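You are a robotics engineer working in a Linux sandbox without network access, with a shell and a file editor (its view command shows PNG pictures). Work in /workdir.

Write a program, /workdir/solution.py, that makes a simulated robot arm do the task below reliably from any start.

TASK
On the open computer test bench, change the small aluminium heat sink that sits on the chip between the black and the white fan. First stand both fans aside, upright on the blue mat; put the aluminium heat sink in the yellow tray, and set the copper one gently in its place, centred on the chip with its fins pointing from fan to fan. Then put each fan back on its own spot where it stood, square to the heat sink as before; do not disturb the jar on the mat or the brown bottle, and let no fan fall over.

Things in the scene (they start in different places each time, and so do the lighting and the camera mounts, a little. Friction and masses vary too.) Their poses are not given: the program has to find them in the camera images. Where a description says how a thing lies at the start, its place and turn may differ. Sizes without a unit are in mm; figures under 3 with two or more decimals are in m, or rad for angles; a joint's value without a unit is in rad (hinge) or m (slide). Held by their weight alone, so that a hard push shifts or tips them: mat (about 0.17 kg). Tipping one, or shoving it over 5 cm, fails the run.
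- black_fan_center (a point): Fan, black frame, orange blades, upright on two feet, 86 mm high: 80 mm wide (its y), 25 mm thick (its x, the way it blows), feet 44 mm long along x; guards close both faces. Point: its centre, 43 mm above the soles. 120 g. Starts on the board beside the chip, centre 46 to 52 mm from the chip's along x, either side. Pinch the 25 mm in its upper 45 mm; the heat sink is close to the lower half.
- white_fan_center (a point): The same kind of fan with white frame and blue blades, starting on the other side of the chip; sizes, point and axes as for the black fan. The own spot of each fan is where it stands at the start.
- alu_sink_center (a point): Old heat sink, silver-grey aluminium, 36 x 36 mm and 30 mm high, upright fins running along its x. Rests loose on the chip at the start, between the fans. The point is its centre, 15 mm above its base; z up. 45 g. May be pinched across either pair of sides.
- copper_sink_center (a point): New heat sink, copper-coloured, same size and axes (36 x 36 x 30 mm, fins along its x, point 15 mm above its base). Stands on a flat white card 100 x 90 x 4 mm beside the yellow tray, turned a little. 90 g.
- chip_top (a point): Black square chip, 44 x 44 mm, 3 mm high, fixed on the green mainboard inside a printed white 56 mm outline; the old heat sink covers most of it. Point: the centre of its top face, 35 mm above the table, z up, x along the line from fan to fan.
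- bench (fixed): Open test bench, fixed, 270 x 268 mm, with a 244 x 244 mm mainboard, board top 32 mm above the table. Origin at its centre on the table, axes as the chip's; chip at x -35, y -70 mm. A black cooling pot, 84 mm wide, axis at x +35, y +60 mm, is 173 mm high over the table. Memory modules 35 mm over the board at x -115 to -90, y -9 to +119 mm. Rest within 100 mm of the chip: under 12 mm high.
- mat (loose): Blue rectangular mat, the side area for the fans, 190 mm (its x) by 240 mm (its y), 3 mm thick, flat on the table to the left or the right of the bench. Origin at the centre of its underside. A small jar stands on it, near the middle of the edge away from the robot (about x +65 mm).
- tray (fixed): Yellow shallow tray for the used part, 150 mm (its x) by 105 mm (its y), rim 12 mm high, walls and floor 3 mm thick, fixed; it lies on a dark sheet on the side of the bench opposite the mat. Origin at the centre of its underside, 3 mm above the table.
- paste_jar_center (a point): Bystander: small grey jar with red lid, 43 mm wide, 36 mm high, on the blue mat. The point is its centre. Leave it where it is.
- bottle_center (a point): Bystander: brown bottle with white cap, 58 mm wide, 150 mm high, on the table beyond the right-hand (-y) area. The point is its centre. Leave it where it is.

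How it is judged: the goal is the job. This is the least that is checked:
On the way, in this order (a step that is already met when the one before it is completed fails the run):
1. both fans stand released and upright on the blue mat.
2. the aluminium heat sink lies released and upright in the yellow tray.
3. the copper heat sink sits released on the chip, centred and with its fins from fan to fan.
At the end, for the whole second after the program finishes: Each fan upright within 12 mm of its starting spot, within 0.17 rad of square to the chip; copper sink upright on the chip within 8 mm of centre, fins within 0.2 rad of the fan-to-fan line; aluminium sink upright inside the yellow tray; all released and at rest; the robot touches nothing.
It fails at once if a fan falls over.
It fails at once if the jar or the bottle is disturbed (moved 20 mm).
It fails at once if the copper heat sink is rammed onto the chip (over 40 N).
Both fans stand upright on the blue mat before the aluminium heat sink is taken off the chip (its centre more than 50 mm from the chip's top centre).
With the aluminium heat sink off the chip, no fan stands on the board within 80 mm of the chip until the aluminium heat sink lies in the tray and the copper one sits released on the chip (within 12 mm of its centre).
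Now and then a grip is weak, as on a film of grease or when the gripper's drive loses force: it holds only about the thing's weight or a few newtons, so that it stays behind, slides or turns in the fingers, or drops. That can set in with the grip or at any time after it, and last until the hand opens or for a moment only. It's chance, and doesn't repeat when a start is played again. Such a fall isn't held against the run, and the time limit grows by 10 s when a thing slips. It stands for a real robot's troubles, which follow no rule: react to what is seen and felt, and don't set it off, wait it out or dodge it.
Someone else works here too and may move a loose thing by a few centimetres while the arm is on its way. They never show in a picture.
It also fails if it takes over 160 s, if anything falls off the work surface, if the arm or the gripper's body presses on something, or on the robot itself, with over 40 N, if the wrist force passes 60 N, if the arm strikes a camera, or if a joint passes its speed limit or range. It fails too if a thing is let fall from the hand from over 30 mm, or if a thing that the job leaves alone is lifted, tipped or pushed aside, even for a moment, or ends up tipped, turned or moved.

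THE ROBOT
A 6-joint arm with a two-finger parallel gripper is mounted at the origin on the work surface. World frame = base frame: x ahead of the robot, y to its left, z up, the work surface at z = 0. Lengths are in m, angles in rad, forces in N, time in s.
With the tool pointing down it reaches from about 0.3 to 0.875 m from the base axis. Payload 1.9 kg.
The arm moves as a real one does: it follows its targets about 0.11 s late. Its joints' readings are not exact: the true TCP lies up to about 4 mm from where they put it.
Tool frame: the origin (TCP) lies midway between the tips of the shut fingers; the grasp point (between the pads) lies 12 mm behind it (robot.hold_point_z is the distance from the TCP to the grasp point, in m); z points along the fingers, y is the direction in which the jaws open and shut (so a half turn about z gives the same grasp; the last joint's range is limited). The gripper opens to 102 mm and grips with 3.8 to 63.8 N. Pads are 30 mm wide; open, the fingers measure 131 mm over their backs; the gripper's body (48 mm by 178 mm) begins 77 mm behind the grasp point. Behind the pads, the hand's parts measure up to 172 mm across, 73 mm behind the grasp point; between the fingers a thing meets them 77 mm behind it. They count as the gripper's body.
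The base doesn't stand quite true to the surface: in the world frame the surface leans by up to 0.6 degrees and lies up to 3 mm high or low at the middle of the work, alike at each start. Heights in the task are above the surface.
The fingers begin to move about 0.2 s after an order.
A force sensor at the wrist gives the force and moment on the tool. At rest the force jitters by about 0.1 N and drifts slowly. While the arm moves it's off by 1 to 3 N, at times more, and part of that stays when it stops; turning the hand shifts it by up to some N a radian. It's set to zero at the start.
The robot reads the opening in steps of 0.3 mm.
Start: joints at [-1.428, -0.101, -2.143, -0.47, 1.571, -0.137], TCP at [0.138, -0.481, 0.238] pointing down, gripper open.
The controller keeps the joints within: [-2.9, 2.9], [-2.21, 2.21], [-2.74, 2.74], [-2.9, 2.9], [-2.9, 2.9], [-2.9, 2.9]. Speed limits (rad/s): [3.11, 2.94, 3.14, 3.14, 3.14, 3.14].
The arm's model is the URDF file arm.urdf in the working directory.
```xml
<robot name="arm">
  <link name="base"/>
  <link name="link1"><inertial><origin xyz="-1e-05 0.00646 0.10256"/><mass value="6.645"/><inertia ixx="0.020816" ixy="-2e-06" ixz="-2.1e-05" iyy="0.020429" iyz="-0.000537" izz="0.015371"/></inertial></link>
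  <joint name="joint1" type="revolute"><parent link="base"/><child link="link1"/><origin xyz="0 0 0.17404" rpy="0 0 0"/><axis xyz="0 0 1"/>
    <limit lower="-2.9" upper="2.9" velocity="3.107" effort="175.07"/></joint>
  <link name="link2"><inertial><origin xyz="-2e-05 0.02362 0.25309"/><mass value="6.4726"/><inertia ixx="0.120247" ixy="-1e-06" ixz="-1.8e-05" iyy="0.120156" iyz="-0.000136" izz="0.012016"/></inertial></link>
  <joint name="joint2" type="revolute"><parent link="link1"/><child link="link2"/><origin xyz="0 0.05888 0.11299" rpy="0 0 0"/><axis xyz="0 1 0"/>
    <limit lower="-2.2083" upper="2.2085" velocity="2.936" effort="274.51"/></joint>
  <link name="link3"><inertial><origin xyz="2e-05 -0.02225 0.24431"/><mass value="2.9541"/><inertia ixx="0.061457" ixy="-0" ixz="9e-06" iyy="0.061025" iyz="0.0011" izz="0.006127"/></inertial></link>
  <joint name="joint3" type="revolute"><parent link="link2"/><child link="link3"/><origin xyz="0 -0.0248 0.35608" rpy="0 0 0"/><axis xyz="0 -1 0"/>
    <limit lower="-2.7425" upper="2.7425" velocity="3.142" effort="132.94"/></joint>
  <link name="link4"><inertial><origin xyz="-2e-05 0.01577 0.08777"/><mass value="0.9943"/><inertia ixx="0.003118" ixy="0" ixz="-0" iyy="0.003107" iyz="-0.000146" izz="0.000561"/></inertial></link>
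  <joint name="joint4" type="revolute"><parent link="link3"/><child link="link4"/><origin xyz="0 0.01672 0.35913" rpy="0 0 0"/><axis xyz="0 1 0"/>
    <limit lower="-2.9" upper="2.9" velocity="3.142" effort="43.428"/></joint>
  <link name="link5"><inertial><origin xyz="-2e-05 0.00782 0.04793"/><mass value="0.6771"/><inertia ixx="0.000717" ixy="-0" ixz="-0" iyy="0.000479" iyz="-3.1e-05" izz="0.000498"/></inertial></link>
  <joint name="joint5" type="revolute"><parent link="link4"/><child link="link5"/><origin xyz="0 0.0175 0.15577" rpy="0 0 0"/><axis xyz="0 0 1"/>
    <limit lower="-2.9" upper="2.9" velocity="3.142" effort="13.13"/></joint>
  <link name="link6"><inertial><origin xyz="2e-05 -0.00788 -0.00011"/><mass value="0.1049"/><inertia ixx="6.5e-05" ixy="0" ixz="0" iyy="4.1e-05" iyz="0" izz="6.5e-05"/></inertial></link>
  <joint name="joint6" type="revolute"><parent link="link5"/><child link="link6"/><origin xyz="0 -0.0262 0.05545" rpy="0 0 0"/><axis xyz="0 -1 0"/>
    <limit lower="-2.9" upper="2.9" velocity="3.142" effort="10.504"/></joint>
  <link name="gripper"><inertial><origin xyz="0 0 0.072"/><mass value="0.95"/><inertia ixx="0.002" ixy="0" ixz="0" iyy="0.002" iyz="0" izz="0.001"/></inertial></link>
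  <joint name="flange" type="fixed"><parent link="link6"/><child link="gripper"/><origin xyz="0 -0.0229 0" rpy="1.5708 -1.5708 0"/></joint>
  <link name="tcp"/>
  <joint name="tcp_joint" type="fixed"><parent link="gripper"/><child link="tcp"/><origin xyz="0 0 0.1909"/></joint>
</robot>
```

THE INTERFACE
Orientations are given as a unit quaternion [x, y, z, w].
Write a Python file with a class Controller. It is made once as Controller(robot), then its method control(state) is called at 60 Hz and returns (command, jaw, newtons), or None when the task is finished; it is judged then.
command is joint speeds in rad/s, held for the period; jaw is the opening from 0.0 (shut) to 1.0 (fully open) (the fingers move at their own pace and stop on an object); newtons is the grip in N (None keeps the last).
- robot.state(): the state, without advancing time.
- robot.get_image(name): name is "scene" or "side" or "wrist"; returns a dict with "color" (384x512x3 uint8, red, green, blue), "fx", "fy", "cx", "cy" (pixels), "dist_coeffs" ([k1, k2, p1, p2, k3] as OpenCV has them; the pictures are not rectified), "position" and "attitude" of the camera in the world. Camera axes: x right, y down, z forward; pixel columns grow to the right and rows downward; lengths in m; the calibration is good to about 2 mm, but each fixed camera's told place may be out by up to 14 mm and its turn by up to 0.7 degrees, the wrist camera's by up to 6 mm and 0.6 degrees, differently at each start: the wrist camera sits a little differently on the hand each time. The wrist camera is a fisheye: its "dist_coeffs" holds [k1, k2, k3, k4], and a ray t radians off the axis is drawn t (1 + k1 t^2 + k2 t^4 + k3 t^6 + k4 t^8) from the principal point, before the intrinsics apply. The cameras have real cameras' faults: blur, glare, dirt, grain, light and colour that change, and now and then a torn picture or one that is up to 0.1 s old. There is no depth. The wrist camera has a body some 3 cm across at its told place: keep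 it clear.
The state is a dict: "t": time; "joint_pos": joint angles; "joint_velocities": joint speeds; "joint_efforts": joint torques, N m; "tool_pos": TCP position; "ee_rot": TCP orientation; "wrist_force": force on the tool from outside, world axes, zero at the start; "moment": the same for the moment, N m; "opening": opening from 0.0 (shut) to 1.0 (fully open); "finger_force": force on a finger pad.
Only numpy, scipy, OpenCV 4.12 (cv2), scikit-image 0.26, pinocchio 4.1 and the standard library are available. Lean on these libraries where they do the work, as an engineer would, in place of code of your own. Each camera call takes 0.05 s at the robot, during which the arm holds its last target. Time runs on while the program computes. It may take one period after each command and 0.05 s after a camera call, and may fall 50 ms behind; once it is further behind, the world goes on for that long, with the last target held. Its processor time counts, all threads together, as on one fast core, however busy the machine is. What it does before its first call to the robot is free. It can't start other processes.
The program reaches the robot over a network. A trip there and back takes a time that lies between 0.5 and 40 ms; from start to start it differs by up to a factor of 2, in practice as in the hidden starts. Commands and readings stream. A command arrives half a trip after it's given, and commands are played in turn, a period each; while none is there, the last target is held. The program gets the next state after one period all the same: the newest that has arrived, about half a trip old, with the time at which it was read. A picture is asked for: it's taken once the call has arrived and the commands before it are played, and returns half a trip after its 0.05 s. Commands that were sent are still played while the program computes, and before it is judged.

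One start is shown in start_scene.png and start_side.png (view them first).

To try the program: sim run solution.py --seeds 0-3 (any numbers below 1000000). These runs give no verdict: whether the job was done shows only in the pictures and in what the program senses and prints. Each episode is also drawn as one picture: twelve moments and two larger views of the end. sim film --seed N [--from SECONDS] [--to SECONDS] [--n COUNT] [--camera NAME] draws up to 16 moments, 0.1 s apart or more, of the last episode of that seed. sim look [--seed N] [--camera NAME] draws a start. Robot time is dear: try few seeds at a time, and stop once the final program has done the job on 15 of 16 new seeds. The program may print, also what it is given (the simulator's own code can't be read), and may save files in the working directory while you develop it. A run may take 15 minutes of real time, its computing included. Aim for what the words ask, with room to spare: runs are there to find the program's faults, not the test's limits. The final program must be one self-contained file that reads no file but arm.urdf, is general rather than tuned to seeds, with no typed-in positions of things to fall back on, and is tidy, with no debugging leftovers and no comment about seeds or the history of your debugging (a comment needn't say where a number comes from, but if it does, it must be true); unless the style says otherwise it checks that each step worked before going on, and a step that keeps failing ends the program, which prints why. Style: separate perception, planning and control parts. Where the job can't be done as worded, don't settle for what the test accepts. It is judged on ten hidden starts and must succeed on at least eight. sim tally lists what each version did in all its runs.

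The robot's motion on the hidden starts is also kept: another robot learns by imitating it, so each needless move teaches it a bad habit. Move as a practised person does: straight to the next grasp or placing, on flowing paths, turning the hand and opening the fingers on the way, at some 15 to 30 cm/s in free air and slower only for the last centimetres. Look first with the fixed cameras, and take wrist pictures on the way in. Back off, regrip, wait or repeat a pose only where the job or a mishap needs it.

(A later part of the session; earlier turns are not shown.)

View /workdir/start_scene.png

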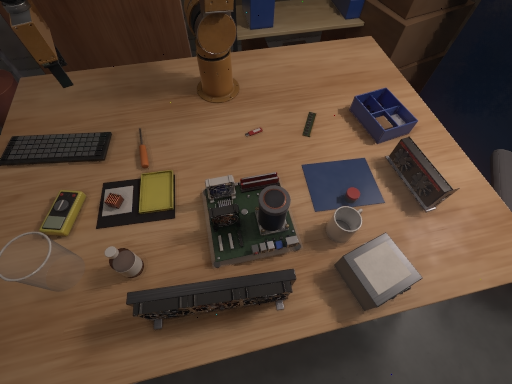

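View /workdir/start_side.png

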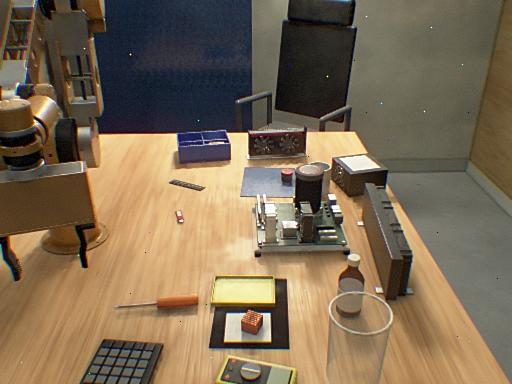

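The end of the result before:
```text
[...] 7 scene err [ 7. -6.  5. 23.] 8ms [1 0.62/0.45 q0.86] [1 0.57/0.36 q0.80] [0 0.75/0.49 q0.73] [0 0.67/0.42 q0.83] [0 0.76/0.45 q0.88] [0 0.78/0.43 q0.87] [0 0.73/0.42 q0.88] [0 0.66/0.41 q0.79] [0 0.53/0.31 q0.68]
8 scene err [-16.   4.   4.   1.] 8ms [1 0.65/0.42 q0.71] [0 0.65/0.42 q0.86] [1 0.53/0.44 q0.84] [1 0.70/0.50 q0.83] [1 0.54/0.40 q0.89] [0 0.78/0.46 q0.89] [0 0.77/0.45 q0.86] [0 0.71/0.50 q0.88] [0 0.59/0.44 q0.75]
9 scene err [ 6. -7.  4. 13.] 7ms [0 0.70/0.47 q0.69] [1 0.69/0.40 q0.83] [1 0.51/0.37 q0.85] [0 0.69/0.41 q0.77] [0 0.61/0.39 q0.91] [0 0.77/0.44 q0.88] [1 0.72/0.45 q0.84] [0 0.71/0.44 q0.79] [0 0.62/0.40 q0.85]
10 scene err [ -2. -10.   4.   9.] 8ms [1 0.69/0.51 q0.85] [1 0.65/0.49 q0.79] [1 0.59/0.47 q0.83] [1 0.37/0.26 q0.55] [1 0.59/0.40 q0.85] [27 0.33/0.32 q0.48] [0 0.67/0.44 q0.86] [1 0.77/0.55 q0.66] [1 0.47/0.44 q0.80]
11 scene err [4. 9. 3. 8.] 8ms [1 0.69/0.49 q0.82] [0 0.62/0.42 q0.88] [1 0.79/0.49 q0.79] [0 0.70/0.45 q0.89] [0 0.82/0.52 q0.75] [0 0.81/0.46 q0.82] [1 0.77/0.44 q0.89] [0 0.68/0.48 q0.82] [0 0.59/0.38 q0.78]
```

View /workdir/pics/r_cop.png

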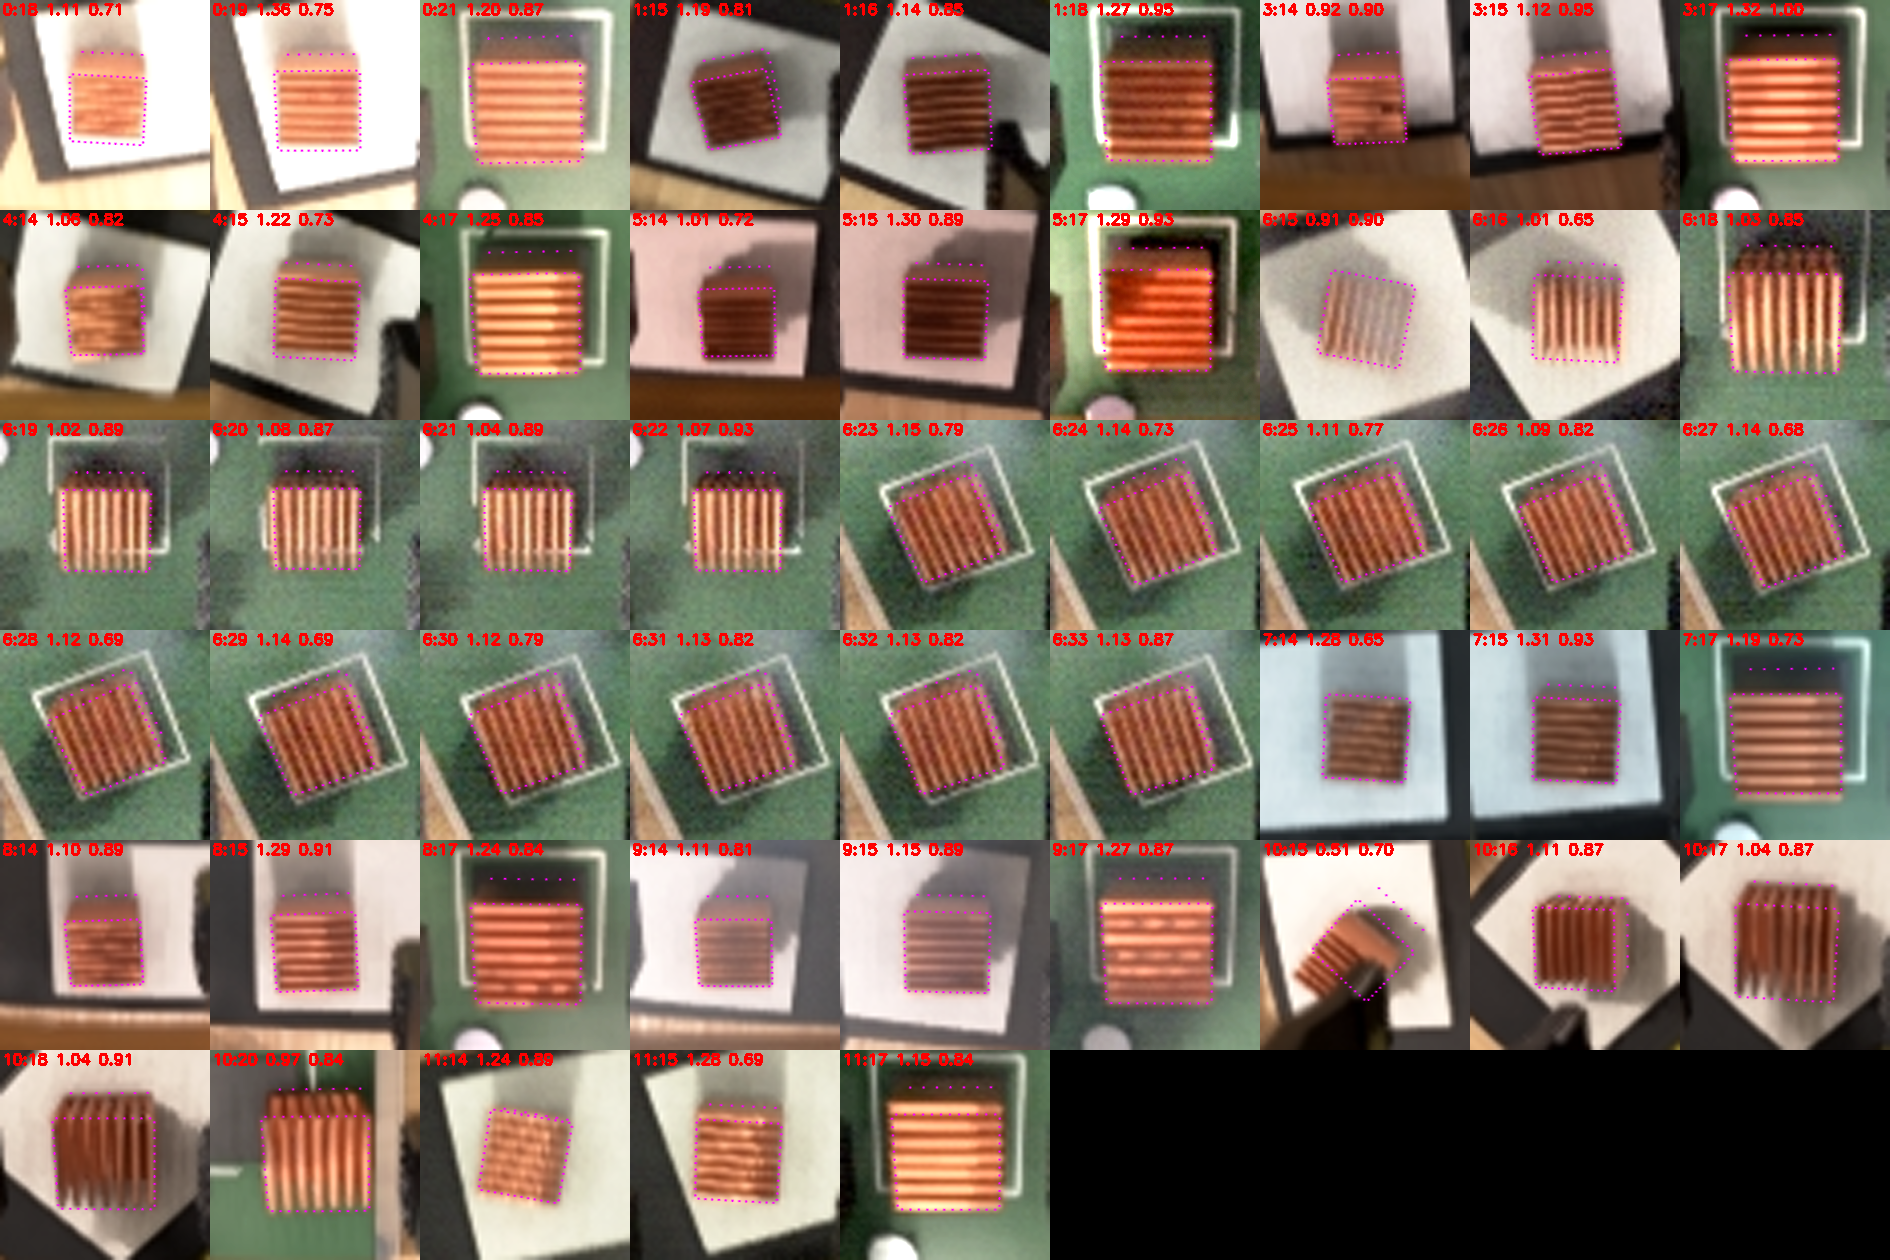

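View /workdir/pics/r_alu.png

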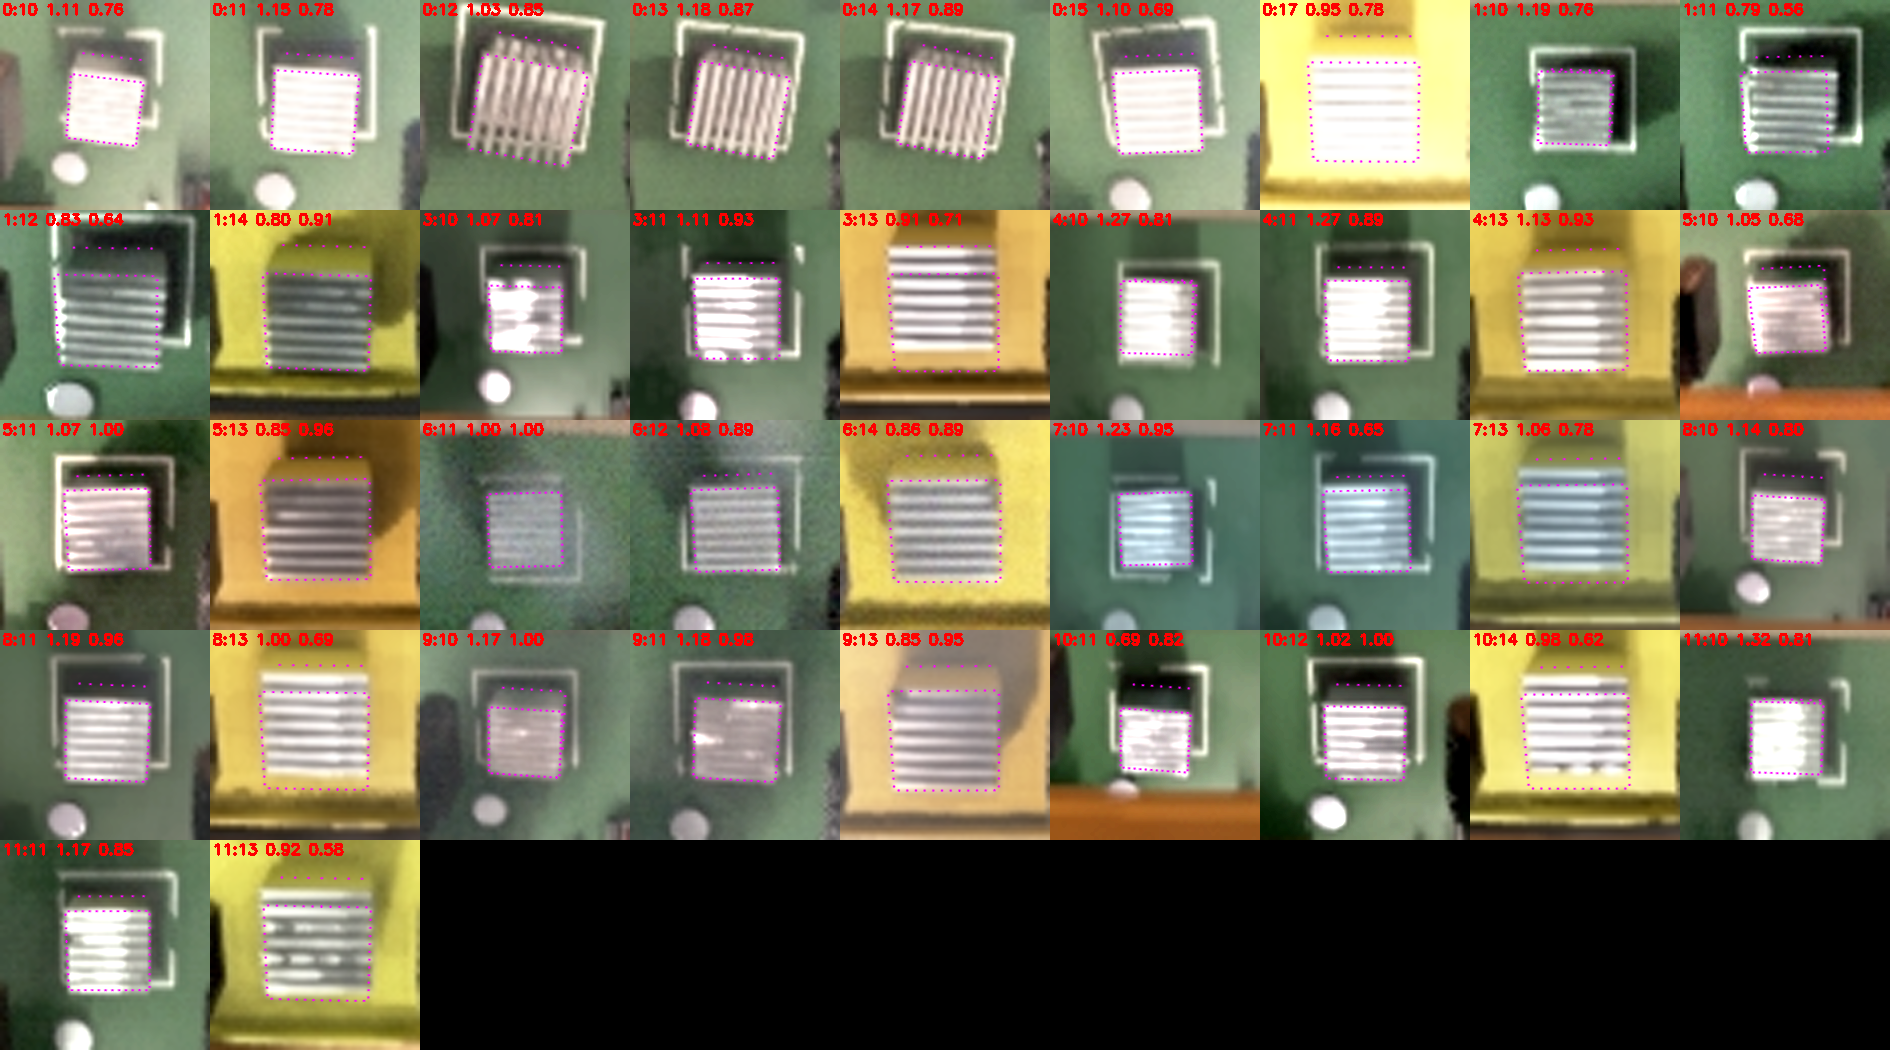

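```bash
cd /workdir; python - <<'E'
s=open('solution.py').read()
def R(a,b):
    global s
    assert s.count(a)==1,(s.count(a),a); s=s.replace(a,b)
def S(a,b,new):
    global s
    i=s.index(a); j=s.index(b,i) if b else len(s); s=s[:i]+new+s[j:]
S('def sink_model','MODELS =','')
R('''    "aluminium sink": sink_model((0.3, -0.4, 0.9)),
    "copper sink": sink_model((1.2, -0.6, -0.6)),
''','''    # The sides of the aluminium sink mirror what is round it, so only its top is looked for.
    "aluminium sink": Model(rectangle(0, 0, 36, 36, 30, 1, 3, band=4), (0.3, -0.4, 0.9), box=SINK_SIZE),
    "copper sink": Model(np.vstack([rectangle(0, 0, 36, 36, 30, 1, 3, band=4),
                                    rectangle(0, 0, 36, 36, 0, 1, 5, band=4)]), (1.2, -0.6, -0.6), box=SINK_SIZE),
''')
R('''        if self.box is None:
            return self.edges
''','''        if self.box is None or np.ptp(self.edges[:, 2]) == 0:
            return self.edges
''')
S('class Failure(','class Perception','')
R('''FAN_FROM_CHIP = np.array([46, 52]) * MM
''','''FAN_FROM_CHIP = np.array([46, 52]) * MM

FANS = ("white fan", "black fan")
SINKS = ("aluminium sink", "copper sink")


class Failure(Exception):
    """The job cannot go on."""


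class Mishap(Exception):
    """A step went wrong and can be tried again."""
''')
S('    def __init__(self, robot):\n        self.robot = robot','    def calibrate','''    def __init__(self, robot):
        self.robot = robot
        self.poses = {}
        self.sighted = set()         # things whose pose comes from the wrist camera
        self.bench_fits = []
        self.from_chip = {}          # where a thing stood from the chip in the last picture showing both
        self.fins = dict.fromkeys(SINKS, 0.02)   # belief that a sink's fins run along its pose's x
        self.mount = None            # place and turn of the wrist camera from the hand, as told
        self.mount_error = np.zeros(3)

    def chip(self):
        return compose(self.poses["bench"], CHIP_ON_BENCH)

    def survey(self):
        """Find everything in one picture of the scene camera. Returns what is missing, or None."""
        view = View(self.robot.get_image("scene"))
        yaws = np.arange(-4, 5) * 0.07

        def find(name, guess, reach, yaws, cell=4 * MM, toll=None):
            pose, score = search(view, MODELS[name], np.array(guess, float), reach, yaws, cell, toll)
            return refine(view, MODELS[name], pose, np.array([0.01, 0.01, 1e-4, 0.1]))[0], score

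        bench, score = find("bench", [np.mean(ARM_REACH), 0, 0, 0], 0.24, yaws)
        if score < 0.4:
            return "bench"
        sides = {side: [bench[0] - 0.07, bench[1] + 0.32 * side, 0, 0] for side in (-1, 1)}
        mats = {side: find("mat", guess, 0.22, yaws) for side, guess in sides.items()}
        side = max(mats, key=lambda s: mats[s][1])
        tray = find("tray", sides[-side], 0.24, yaws)
        card = find("card", tray[0], 0.16, [tray[0][3]], toll=lambda x, y: abs(y - tray[0][1]) < 0.09)
        copper = find("copper sink", raised(card[0], CARD_TOP), 0.06, np.arange(-4, 4) * 0.2, 2 * MM)
        bottle = find("bottle", [bench[0] + 0.1, bench[1] - 0.35, 0, 0], 0.22, [0], 3 * MM)
        found = {"mat": mats[side], "tray": tray, "copper sink": copper, "bottle": bottle}
        for name, (pose, score) in found.items():
            if score < 0.3:
                return name
            self.poses[name] = pose
        mug, score = find("mug", [bench[0] + 0.1, bench[1] + 0.3, 0, 0], 0.2, [0], 3 * MM)
        if score > 0.5:
            self.poses["mug"] = mug

        self.poses["bench"] = bench
        self.poses["aluminium sink"] = self.chip()
        spots = [compose(self.chip(), [s * FAN_FROM_CHIP.mean(), 0, -CHIP_HEIGHT]) for s in (-1, 1)]
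        top = MODELS["white fan"].plain
        spots.sort(key=lambda s: -np.median(view.sample(view.project(top @ turn(s[3]).T + s[:3])[None])[0]))
        self.poses.update(zip(FANS, spots))
        return None

''')
R("JAW_SPAN = 102 * MM\n","JAW_SPAN = 102 * MM\nARM_REACH = (0.3, 0.875)\n")
R("CHIP_ON_BENCH = np","CHIP_HEIGHT = 3 * MM\nCHIP_ON_BENCH = np")
S('    def blocks(','# ========================================================================================== planning','''    def blocks(self, *without):
        """Boxes that can hide edges from the camera."""
        boxes = [(self.poses[n], MODELS[n].box) for n in FANS + SINKS if n not in without]
        return boxes + [(compose(self.poses["bench"], POT_ON_BENCH), np.array([76, 76, 173]) * MM)]

    def floor(self, place):
        """Height of whatever a thing would stand on at this place."""
        for area, (x, y), half_size, top in (("bench", CHIP_ON_BENCH[:2], (0.022, 0.022), CHIP_ON_BENCH[2]),
                                             ("bench", (0, 0), (0.13, 0.13), BOARD_TOP),
                                             ("mat", (0, 0), (0.095, 0.12), MAT_TOP),
                                             ("tray", (0, 0), (0.09, 0.19), TRAY_FLOOR)):
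            if (abs(relative(self.poses[area], place)[:2] - [x, y]) < half_size).all():
                return self.poses[area][2] + top
        return self.poses["bench"][2]

    def update_bench(self, view):
        """Refit the bench; returns its pose in this picture, or None.

        The fit also shows how far the scene camera is out, which corrects what only that camera has seen.
        """
        old, model = self.poses["bench"], MODELS["bench"]
        pose, score = search(view, model, old, 0.04, [old[3]], 3 * MM, blocks=self.blocks())
        blocks = [(p + pose - old, size) for p, size in self.blocks()]
        pose, support = refine(view, model, pose, np.array([5 * MM, 5 * MM, 4 * MM, 0.03]), blocks)
        if score < 0.45 or support < 0.6:
            return None
        self.bench_fits.append(pose)
        new = np.median(self.bench_fits, axis=0)
        for name, thing in self.poses.items():
            if name in self.sighted:
                self.poses[name] = raised(thing, new[2] - old[2])
            elif apart(thing, old) < 0.15:
                self.poses[name] = compose(new, relative(old, thing))
            else:
                self.poses[name] = thing + (new - old) * [1, 1, 1, 0]
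        return pose

    def update_area(self, view, name):
        """Refit the mat or the tray. True if it was found."""
        old, model = self.poses[name], MODELS[name]
        pose, score = search(view, model, old, 0.06, old[3] + np.arange(-3, 4) * 0.07, 4 * MM, blocks=self.blocks())
        pose, support = refine(view, model, pose, np.array([5 * MM, 5 * MM, 0.1 * MM, 0.05]), self.blocks())
        if score < 0.25 or support < 0.55:
            return False
        self.poses[name] = pose
        self.sighted.add(name)
        return True

    def update_thing(self, view, name, reach):
        """Look for an upright fan or heat sink within `reach` of where it is thought to be."""
        old, model = self.poses[name], MODELS[name]
        yaws = old[3] + (np.arange(-4, 5) * np.pi / 16 if name in SINKS else np.arange(-6, 7) * 0.1)
        others = [self.poses[other] for other in FANS + SINKS if other != name]

        def toll(x, y):
            taken = sum(np.hypot(x - other[0], y - other[1]) < 0.028 for other in others)
            return taken + 0.1 * np.minimum(1, np.hypot(x - old[0], y - old[1]) / 0.015)

        pose, score = search(view, model, old, reach, yaws, 1.5 * MM, toll)
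        floor = self.floor(pose)
        if abs(floor - old[2]) > 6 * MM:
            pose, score = search(view, model, raised(pose, floor - old[2]), 0.02, yaws, 1.5 * MM, toll)
        pose, support = refine(view, model, pose, np.array([3 * MM, 3 * MM, 0.1 * MM, 0.1]), self.blocks(name))
        if score < (0.6 if name in SINKS else 0.2) or score + support < 0.75:
            return False
        if name in SINKS:
            self.fins[name] = 0.5 * self.fins[name] + fin_evidence(view, pose)
            if self.fins[name] < 0:
                pose[3] += np.pi / 2
                self.fins[name] *= -1
        pose[3] = wrap(pose[3], np.pi)
        self.poses[name] = pose
        self.sighted.add(name)
        return True

    def sight(self, name, opening, reach=0.06):
        """Take a wrist picture and update the pose of a standing thing. True if it was found."""
        view, _ = self.wrist_view(opening)
        bench = self.update_bench(view) if apart(self.poses[name], self.poses["bench"]) < 0.17 else None
        found = self.update_thing(view, name, reach)
        if found and bench is not None:
            self.from_chip[name] = relative(compose(bench, CHIP_ON_BENCH), self.poses[name])
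        return found

    def fan_home(self, name):
        """The own spot, on the bench, of a fan that the robot has not moved yet."""
        x, y, _, _ = self.from_chip.get(name, relative(self.chip(), self.poses[name]))
        home = np.array([np.sign(x) * np.clip(abs(x), *FAN_FROM_CHIP), np.clip(y, -5 * MM, 5 * MM)])
        if apart(home, (x, y)) > 5 * MM:     # someone has moved it from where fans start
            home = np.array([np.sign(x) * FAN_FROM_CHIP.mean(), 0])
        return CHIP_ON_BENCH + [*home, -CHIP_HEIGHT]


''')
S('FREE_SPEED =','class Planner','''FREE_SPEED = 0.27
LIFT_SPEED = 0.17
APPROACH_SPEED = 0.13
CLOSE_SPEED = 0.07
TOUCH_SPEED = 0.013
TURN_SPEED = 1.3
WORK_YAW = -np.pi / 2        # jaws from fan to fan, wrist camera on the side away from the pot


@dataclass
class Move:
    """One thing to be moved to `spot` in the frame of `area`, where it may end up `tolerance` off."""
    name: str
    area: str
    spot: np.ndarray
    tolerance: float

    @property
    def symmetry(self):
        """Turns of the thing that are as good as each other."""
        return np.pi / 2 if self.area == "tray" else np.pi


def grasp_height(name):
    """Height of the fingertips over the base of the thing."""
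    return 48 * MM if name in FANS else 9 * MM


def grasp_depth(name):
    """How far the fingertips reach below the top of the thing."""
    return MODELS[name].box[2] - grasp_height(name)


def grasp_width(name):
    return MODELS[name].box[0]


def grasp_opening(name):
    return grasp_width(name) + 28 * MM


def grasp_force(name):
    return 20.0 if name in FANS else 15.0


''')
S('    @staticmethod\n    def grasp(','    def route(','''    def target(self, move):
        return compose(self.poses[move.area], move.spot)

    def grasp(self, name, yaw):
        """The hand's pose for the grasp whose yaw is nearest to `yaw`."""
        thing = self.poses[name]
        yaw += wrap(thing[3] + np.pi / 2 - yaw, np.pi / 2 if name in SINKS else np.pi)
        return np.r_[thing[:2], thing[2] + grasp_height(name), yaw]

    def placing(self, move, load, yaw):
        """The hand's pose, with its yaw nearest to `yaw`, that puts the thing held at `load` on its spot."""
        target = self.target(move)
        yaw += wrap(target[3] - load[3] - yaw, move.symmetry)
        return np.r_[target[:3] - turn(yaw) @ load[:3], yaw]

    def best_grasp(self, move, yaw_before):
        """Yaw of the best grasp, counting the placing that follows."""
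        def cost(hand):
            load = relative(hand, self.poses[move.name])
            return self.cost(move.name, hand, yaw_before) + self.best_placing(move, load, hand[3])[0]

        return min((self.grasp(move.name, yaw_before + k * np.pi / 2) for k in range(-2, 3)), key=cost)[3]

    def best_placing(self, move, load, yaw_before):
        """(cost, yaw) of the best placing, counting the turn back to the usual yaw."""
        hands = [self.placing(move, load, yaw_before + k * move.symmetry) for k in (-1, 0, 1)]
        return min((self.cost(move.name, hand, yaw_before) + abs(hand[3] - WORK_YAW), hand[3]) for hand in hands)

''')
R("speeds[0] = 0.17","speeds[0] = LIFT_SPEED")
S('class Controller',None,'''class Controller:
    """The job. Its steps are generators that yield once per control period."""

    def __init__(self, robot):
        self.arm = Arm()
        self.eyes = Perception(robot)
        self.poses = self.eyes.poses
        self.planner = Planner(self.poses)
        self.homes = {}              # each fan's own spot on the bench
        self.held = None             # name of the thing in the hand
        self.load = None             # its pose from the hand
        self.slid = False            # whether the grip on it has been weak
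        self.steps = self.job()

    def control(self, state):
        self.arm.sense(state)
        try:
            next(self.steps)
        except StopIteration:
            return None
        except Failure as failure:
            print(f"Stopping: {failure}")
            return None
        return self.arm.command()

    def report(self, name, event):
        print(f"{self.arm.state['t']:.1f} s, {name}: {event}")

    def job(self):
        yield from self.look_round()
        fans = sorted(FANS, key=lambda name: self.poses[name][0])
        far_side = np.sign(self.poses["mat"][1] - self.poses["bench"][1])
        for name, side in zip(fans, (far_side, -far_side)):
            yield from self.transfer(Move(name, "mat", np.array([-0.03, side * 0.055, MAT_TOP]), 0.022))
        yield from self.transfer(Move("aluminium sink", "tray", np.array([-0.01, 0, TRAY_FLOOR]), 0.022))
        yield from self.transfer(Move("copper sink", "bench", CHIP_ON_BENCH, 0.005))
        for name in reversed(fans):
            yield from self.transfer(Move(name, "bench", self.homes[name], 0.007))
        yield from self.until(self.arm.resting)
        print("Done.")

    def look_round(self):
        for _ in range(6):
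            missing = self.eyes.survey()
            if missing is None:
                break
            yield from self.wait(0.3)
        else:
            raise Failure(f"the scene camera does not show the {missing}")
        if not any(self.eyes.calibrate(self.arm.pose) for _ in range(4)):
            raise Failure("the wrist camera does not show the fingers")

    def until(self, condition, guard=None):
        """Let the arm move until the condition holds, minding the grip and, with `guard`, the force."""
        while not condition():
            if self.held:
                self.mind_grip()
            if guard and self.arm.push() > guard:
                self.arm.stop_at_contact()
                raise Mishap("the hand bumped into something")
            yield

    def wait(self, seconds):
        end = self.arm.state["t"] + seconds
        yield from self.until(lambda: self.arm.state["t"] >= end)

    def mind_grip(self):
        """Squeeze harder when the grip goes weak, and notice when the thing is gone."""
        arm, name = self.arm, self.held
        if arm.opening < grasp_width(name) - 6 * MM:
            below = compose(np.r_[arm.state["tool_pos"], arm.pose[3]], self.load)
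            self.poses[name] = np.r_[below[:2], self.eyes.floor(below), below[3]]
            raise Mishap("it slipped from the fingers")
        if not self.slid and arm.state["finger_force"] < 0.8 * grasp_force(name):
            self.report(name, "the grip is weak, squeezing harder")
            self.slid, arm.grip = True, 45.0

    def transfer(self, move):
        """Carry out one move, trying again after a mishap."""
        for tries_left in reversed(range(5)):
            try:
                yield from self.pick(move)
                yield from self.place(move)
                yield from self.check_placed(move)
                return
            except Mishap as mishap:
                self.report(move.name, mishap)
                if not tries_left:
                    raise Failure(f"the {move.name} could not be moved to the {move.area}: {mishap}") from None
                yield from self.recover(move.name)

    def pick(self, move):
        """Come down over the thing, correcting by wrist pictures on the way, and grip it."""
        arm, planner, name = self.arm, self.planner, move.name
        yaw = planner.best_grasp(move, arm.goal[3])

        def gate():
            return raised(planner.grasp(name, yaw), grasp_depth(name) + 0.015)

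        arm.follow(planner.route(name, arm.goal, gate(), 0.0, 0.05))
        yield from self.until(lambda: arm.way_left() < 0.2)
        arm.jaw, arm.grip = grasp_opening(name), grasp_force(name)
        if name not in self.eyes.sighted:
            yield from self.until(lambda: apart(arm.pose, arm.goal) < 0.03)
            self.eyes.sight(name, arm.opening)
            arm.steer(gate())
        yield from self.until(lambda: not arm.waypoints)
        for _ in range(5):
            if self.eyes.sight(name, arm.opening):
                change = gate() - arm.goal
                arm.steer(gate())
                if np.hypot(*change[:2]) < 0.007 and abs(change[3]) < 0.15:
                    break
            yield from self.until(arm.resting, guard=12)
        else:
            raise Mishap("the wrist camera does not show it")
        if name in FANS and name not in self.homes:
            self.homes[name] = self.eyes.fan_home(name)
        arm.follow([(planner.grasp(name, yaw), CLOSE_SPEED)])
        yield from self.until(lambda: arm.pose[2] < arm.goal[2] + 4 * MM, guard=12)
        yield from self.close_on(name)

    def close_on(self, name):
        arm = self.arm
        arm.jaw = 0.0
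        deadline, firm = arm.state["t"] + 1.5, 0
        while firm < 4:
            fits = abs(arm.opening - grasp_width(name)) < 3 * MM
            firm = firm + 1 if fits and arm.state["finger_force"] > 0.8 * arm.grip else 0
            if arm.state["t"] > deadline or arm.opening < grasp_width(name) - 6 * MM:
                raise Mishap("the fingers did not close firmly on it")
            yield
        x, _, z, yaw = relative(arm.goal, self.poses[name])
        self.load = np.array([x, 0, z, yaw - wrap(yaw, np.pi / 2)])    # the pads centre and square it
        self.held, self.slid = name, False

    def place(self, move):
        """Carry the thing over its spot, lower it until it touches, and let go."""
        arm, planner, name = self.arm, self.planner, move.name
        _, yaw = planner.best_placing(move, self.load, arm.goal[3])

        def hand(height=0.0):
            return raised(planner.placing(move, self.load, yaw), height)

        arm.follow(planner.route(name, arm.goal, hand(0.035), 0.035, 0.02, self.load))
        yield from self.until(lambda: arm.way_left() < 0.01)
        if move.area != "bench":
            view, held_at = self.eyes.wrist_view(arm.opening)
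            self.poses[name] = compose(held_at, self.load)
            if self.eyes.update_area(view, move.area):
                arm.steer(hand(0.035))
        if self.slid:                # it may hang lower than it was gripped
            arm.follow([(hand(0.007), 2 * TOUCH_SPEED)])
        arm.follow([(hand(0.006), CLOSE_SPEED), (hand(-0.005), TOUCH_SPEED)])
        level = hand()[2]

        def touching():
            height = arm.pose[2] - level
            return height < 0.03 and arm.push() > (3 if height < 0.008 else 6)

        yield from self.until(lambda: touching() or arm.resting())
        arm.stop_at_contact()
        self.poses[name] = compose(np.r_[arm.goal[:2], level, arm.goal[3]], self.load)
        self.held = None
        yield from self.let_go(name)

    def let_go(self, name):
        arm = self.arm
        arm.jaw = grasp_opening(name)
        deadline = arm.state["t"] + 2.0
        yield from self.until(lambda: arm.opening > grasp_width(name) + 2 * MM or arm.state["t"] > deadline)
        if arm.opening <= grasp_width(name) + 2 * MM:
            raise Failure("the fingers do not open")

    def check_placed(self, move):
        """Draw the hand up and off the thing, and see on the way that it stands where it should."""
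        arm, name = self.arm, move.name
        arm.follow([(raised(arm.goal, grasp_depth(name) + 0.06), LIFT_SPEED)])
        yield from self.until(lambda: not arm.waypoints)
        for _ in range(3):
            if self.eyes.sight(name, arm.opening, 0.025):
                error = relative(self.planner.target(move), self.poses[name])
                square = move.area != "bench" or abs(wrap(error[3], np.pi)) < 0.11
                if np.hypot(*error[:2]) < move.tolerance and square:
                    return
            yield from self.until(arm.resting)
        raise Mishap("it does not stand on its spot")

    def recover(self, name):
        """Stop, open the hand, and look for the thing from above where it should be."""
        arm = self.arm
        self.held = None
        arm.brake()
        yield from self.let_go(name)
        lookout = np.r_[self.poses[name][:3], arm.goal[3]]
        lookout[2] += MODELS[name].box[2] + 0.06
        lookout[2] = max(lookout[2], self.planner.clear_height(name, lookout))
        arm.follow(self.planner.route(name, arm.goal, lookout, 0.0, 0.0))
        yield from self.until(arm.resting)
        if not any(self.eyes.sight(name, arm.opening, reach) for reach in (0.06, 0.12, 0.12)):
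            raise Failure(f"the {name} is not to be seen standing upright")
''')
R('''    def brake(self):''','''    def stop_at_contact(self):
        """Hold the height that the hand has reached, so that it presses no further."""
        self.hold(np.r_[self.pose[:2], self.state["tool_pos"][2], self.pose[3]])

    def brake(self):''')
R('''    def route(self''','''    def clear_heights(self, name, hands, load=None):
        """For each pose of the hand, the lowest height at which it passes safely over the obstacles."""
        return np.max([np.where(side < 0.022, top + 0.028, 0).max(1)
                       for side, top in self.gaps(name, hands, self.hand_points(name, load))], axis=0)

    def route(self''')
R('''        for side, top in self.gaps(name, path, self.hand_points(name, load)):
            z = np.maximum(z, np.where(side < 0.022, top + 0.028, 0).max(1))
''','''        z = np.maximum(z, self.clear_heights(name, path, load))
''')
R("self.planner.clear_height(name, lookout))","self.planner.clear_heights(name, lookout[None])[0])")
R('''        if length < 0.012 and abs(end[3] - start[3]) < 0.3 and start[2] > end[2] - 0.005:
''','''        if length < 0.012 and abs(end[3] - start[3]) < 0.3 and load is None:
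''')
open('solution.py','w').write(s)
E
python - <<'E'
s=open('/workdir/dev/harness.txt').read()
s=s.replace("    def dump(s):","""    def check_placed(s, move):
        tz=(s.arm.goal[2]-s.planner.target(move)[2]+s.load[2])*1e3
        yield from super().check_placed(move)
        e=relative(s.planner.target(move),s.poses[move.name]); s.notes.append(f"{move.name[:3]} z{tz:+.1f} e{e[0]*1e3:+.1f}{e[1]*1e3:+.1f} {wrap(e[3],np.pi):+.2f}")
    notes=[]
    def dump(s):
        print(' | '.join(s.notes)); print('homes',{k[:3]:((v-CHIP_ON_BENCH)[:2]*1e3).round(1).tolist() for k,v in s.homes.items()})""")
open('/workdir/dev/harness.txt','w').write(s)
E
cat > dev/sv.py <<'E'
import sys,glob,time; sys.path.insert(0,'/workdir')
import solution as S
from solution import *
from util import load
s0=S.search; sc=[]
def se(v,m,*a,**k): r=s0(v,m,*a,**k); sc.append((next(n for n in MODELS if MODELS[n] is m)[:3],r[1])); return r
S.search=se
class Rb:
    def get_image(s,n): return s.im
for i in range(int(sys.argv[1]),int(sys.argv[2])):
    rb=Rb(); rb.im=load(i)['scene'][0]; E=Perception(rb); sc.clear(); t=time.time(); m=E.survey(); t=time.time()-t
    v=View(rb.im); top=MODELS['white fan'].plain
    br=[np.median(v.sample(v.project(top@turn(s[3]).T+s[:3])[None])[0]) for s in (E.poses[n] for n in FANS)] if not m else []
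    print(i,m,' '.join(f'{n} {x:.2f}' for n,x in sc),np.round(br),'bot',E.poses.get('bottle',np.zeros(2))[:2].round(2),'cu',E.poses['copper sink'][[0,1,3]].round(2),'%.2f'%t)
E
python dev/sv.py 0 24
```

```text
0 None ben 0.87 mat 0.87 mat 0.24 tra 0.84 car 0.95 cop 1.11 bot 0.55 mug 0.78 [244.  80.] bot [ 0.72 -0.29] cu [ 0.41  0.32 -0.19] 0.22
1 None ben 0.80 mat 0.22 mat 0.83 tra 0.83 car 0.94 cop 1.01 bot 0.62 mug 0.68 [174.  58.] bot [ 0.71 -0.3 ] cu [ 0.48 -0.29  0.46] 0.18
2 None ben 0.85 mat 0.22 mat 0.88 tra 0.77 car 0.93 cop 1.08 bot 0.63 mug 0.87 [217.  60.] bot [ 0.68 -0.34] cu [ 0.49 -0.26 -0.17] 0.18
3 None ben 0.71 mat 0.92 mat 0.19 tra 0.82 car 0.85 cop 0.77 bot 0.55 mug 0.78 [210.  62.] bot [ 0.76 -0.33] cu [ 0.56  0.44 -0.2 ] 0.19
4 None ben 0.80 mat 0.19 mat 0.94 tra 0.81 car 0.93 cop 0.98 bot 0.58 mug 0.84 [202.  61.] bot [ 0.71 -0.25] cu [ 0.56 -0.26  0.35] 0.17
5 None ben 0.75 mat 0.82 mat 0.16 tra 0.80 car 0.91 cop 1.00 bot 0.59 mug 0.71 [208.  72.] bot [ 0.75 -0.28] cu [0.53 0.42 0.01] 0.17
6 None ben 0.78 mat 0.39 mat 0.68 tra 0.86 car 0.95 cop 0.99 bot 0.57 mug 0.80 [220.  78.] bot [ 0.73 -0.33] cu [ 0.47 -0.29 -0.48] 0.18
7 None ben 0.85 mat 0.23 mat 0.91 tra 0.69 car 0.91 cop 1.10 bot 0.61 mug 0.86 [135.  41.] bot [ 0.67 -0.29] cu [ 0.51 -0.4  -0.15] 0.17
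8 None ben 0.80 mat 0.89 mat 0.28 tra 0.85 car 0.95 cop 1.08 bot 0.57 mug 0.73 [249.  80.] bot [ 0.74 -0.3 ] cu [0.54 0.37 0.05] 0.18
9 None ben 0.89 mat 0.88 mat 0.21 tra 0.89 car 0.93 cop 1.15 bot 0.61 mug 0.81 [229.  85.] bot [ 0.73 -0.34] cu [0.55 0.38 0.18] 0.19
10 None ben 0.69 mat 0.88 mat 0.25 tra 0.83 car 0.88 cop 1.00 bot 0.57 mug 0.84 [210.  61.] bot [ 0.71 -0.28] cu [ 0.4   0.42 -0.82] 0.19
11 None ben 0.83 mat 0.36 mat 0.92 tra 0.79 car 0.94 cop 1.14 bot 0.60 mug 0.78 [161.  41.] bot [ 0.68 -0.32] cu [ 0.52 -0.35 -0.22] 0.19
12 None ben 0.85 mat 0.92 mat 0.24 tra 0.74 car 0.89 cop 1.08 bot 0.57 mug 0.65 [244. 101.] bot [ 0.77 -0.39] cu [ 0.58  0.4  -0.26] 0.19
13 None ben 0.85 mat 0.19 mat 0.90 tra 0.85 car 0.91 cop 1.05 bot 0.63 mug 0.86 [230.  76.] bot [ 0.69 -0.28] cu [ 0.49 -0.26  0.13] 0.19
14 None ben 0.67 mat 0.80 mat 0.12 tra 0.79 car 0.94 cop 1.21 bot 0.58 mug 0.72 [243.  65.] bot [ 0.74 -0.28] cu [ 0.5   0.25 -0.12] 0.19
15 None ben 0.81 mat 0.90 mat 0.35 tra 0.87 car 0.75 cop 0.70 bot 0.64 mug 0.80 [163.  45.] bot [ 0.74 -0.26] cu [ 0.48  0.42 -0.02] 0.17
16 None ben 0.66 mat 0.87 mat 0.31 tra 0.72 car 0.83 cop 0.96 bot 0.64 mug 0.69 [172.  72.] bot [ 0.72 -0.32] cu [0.5  0.32 0.54] 0.17
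17 None ben 0.71 mat 0.93 mat 0.29 tra 0.64 car 0.92 cop 1.06 bot 0.59 mug 0.79 [229.  73.] bot [ 0.72 -0.34] cu [0.59 0.31 0.17] 0.17
18 None ben 0.78 mat 0.88 mat 0.16 tra 0.79 car 0.94 cop 1.07 bot 0.64 mug 0.78 [164.  49.] bot [ 0.75 -0.28] cu [0.47 0.26 0.62] 0.17
19 None ben 0.75 mat 0.36 mat 0.92 tra 0.89 car 0.95 cop 1.14 bot 0.60 mug 0.84 [240.  72.] bot [ 0.71 -0.36] cu [ 0.44 -0.38  0.59] 0.18
20 None ben 0.81 mat 0.90 mat 0.18 tra 0.82 car 0.93 cop 1.22 bot 0.62 mug 0.82 [146.  35.] bot [ 0.72 -0.37] cu [0.54 0.41 0.22] 0.17
21 None ben 0.76 mat 0.91 mat 0.15 tra 0.65 car 0.90 cop 0.85 bot 0.56 mug 0.82 [119.  53.] bot [ 0.74 -0.34] cu [0.56 0.32 0.37] 0.17
22 None ben 0.77 mat 0.18 mat 0.71 tra 0.81 car 0.95 cop 1.29 bot 0.53 mug 0.80 [211.  59.] bot [ 0.71 -0.28] cu [ 0.55 -0.18  0.13] 0.17
23 None ben 0.80 mat 0.94 mat 0.34 tra 0.83 car 0.80 cop 1.08 bot 0.69 mug 0.84 [185.  54.] bot [ 0.77 -0.42] cu [0.4  0.3  0.21] 0.17
```

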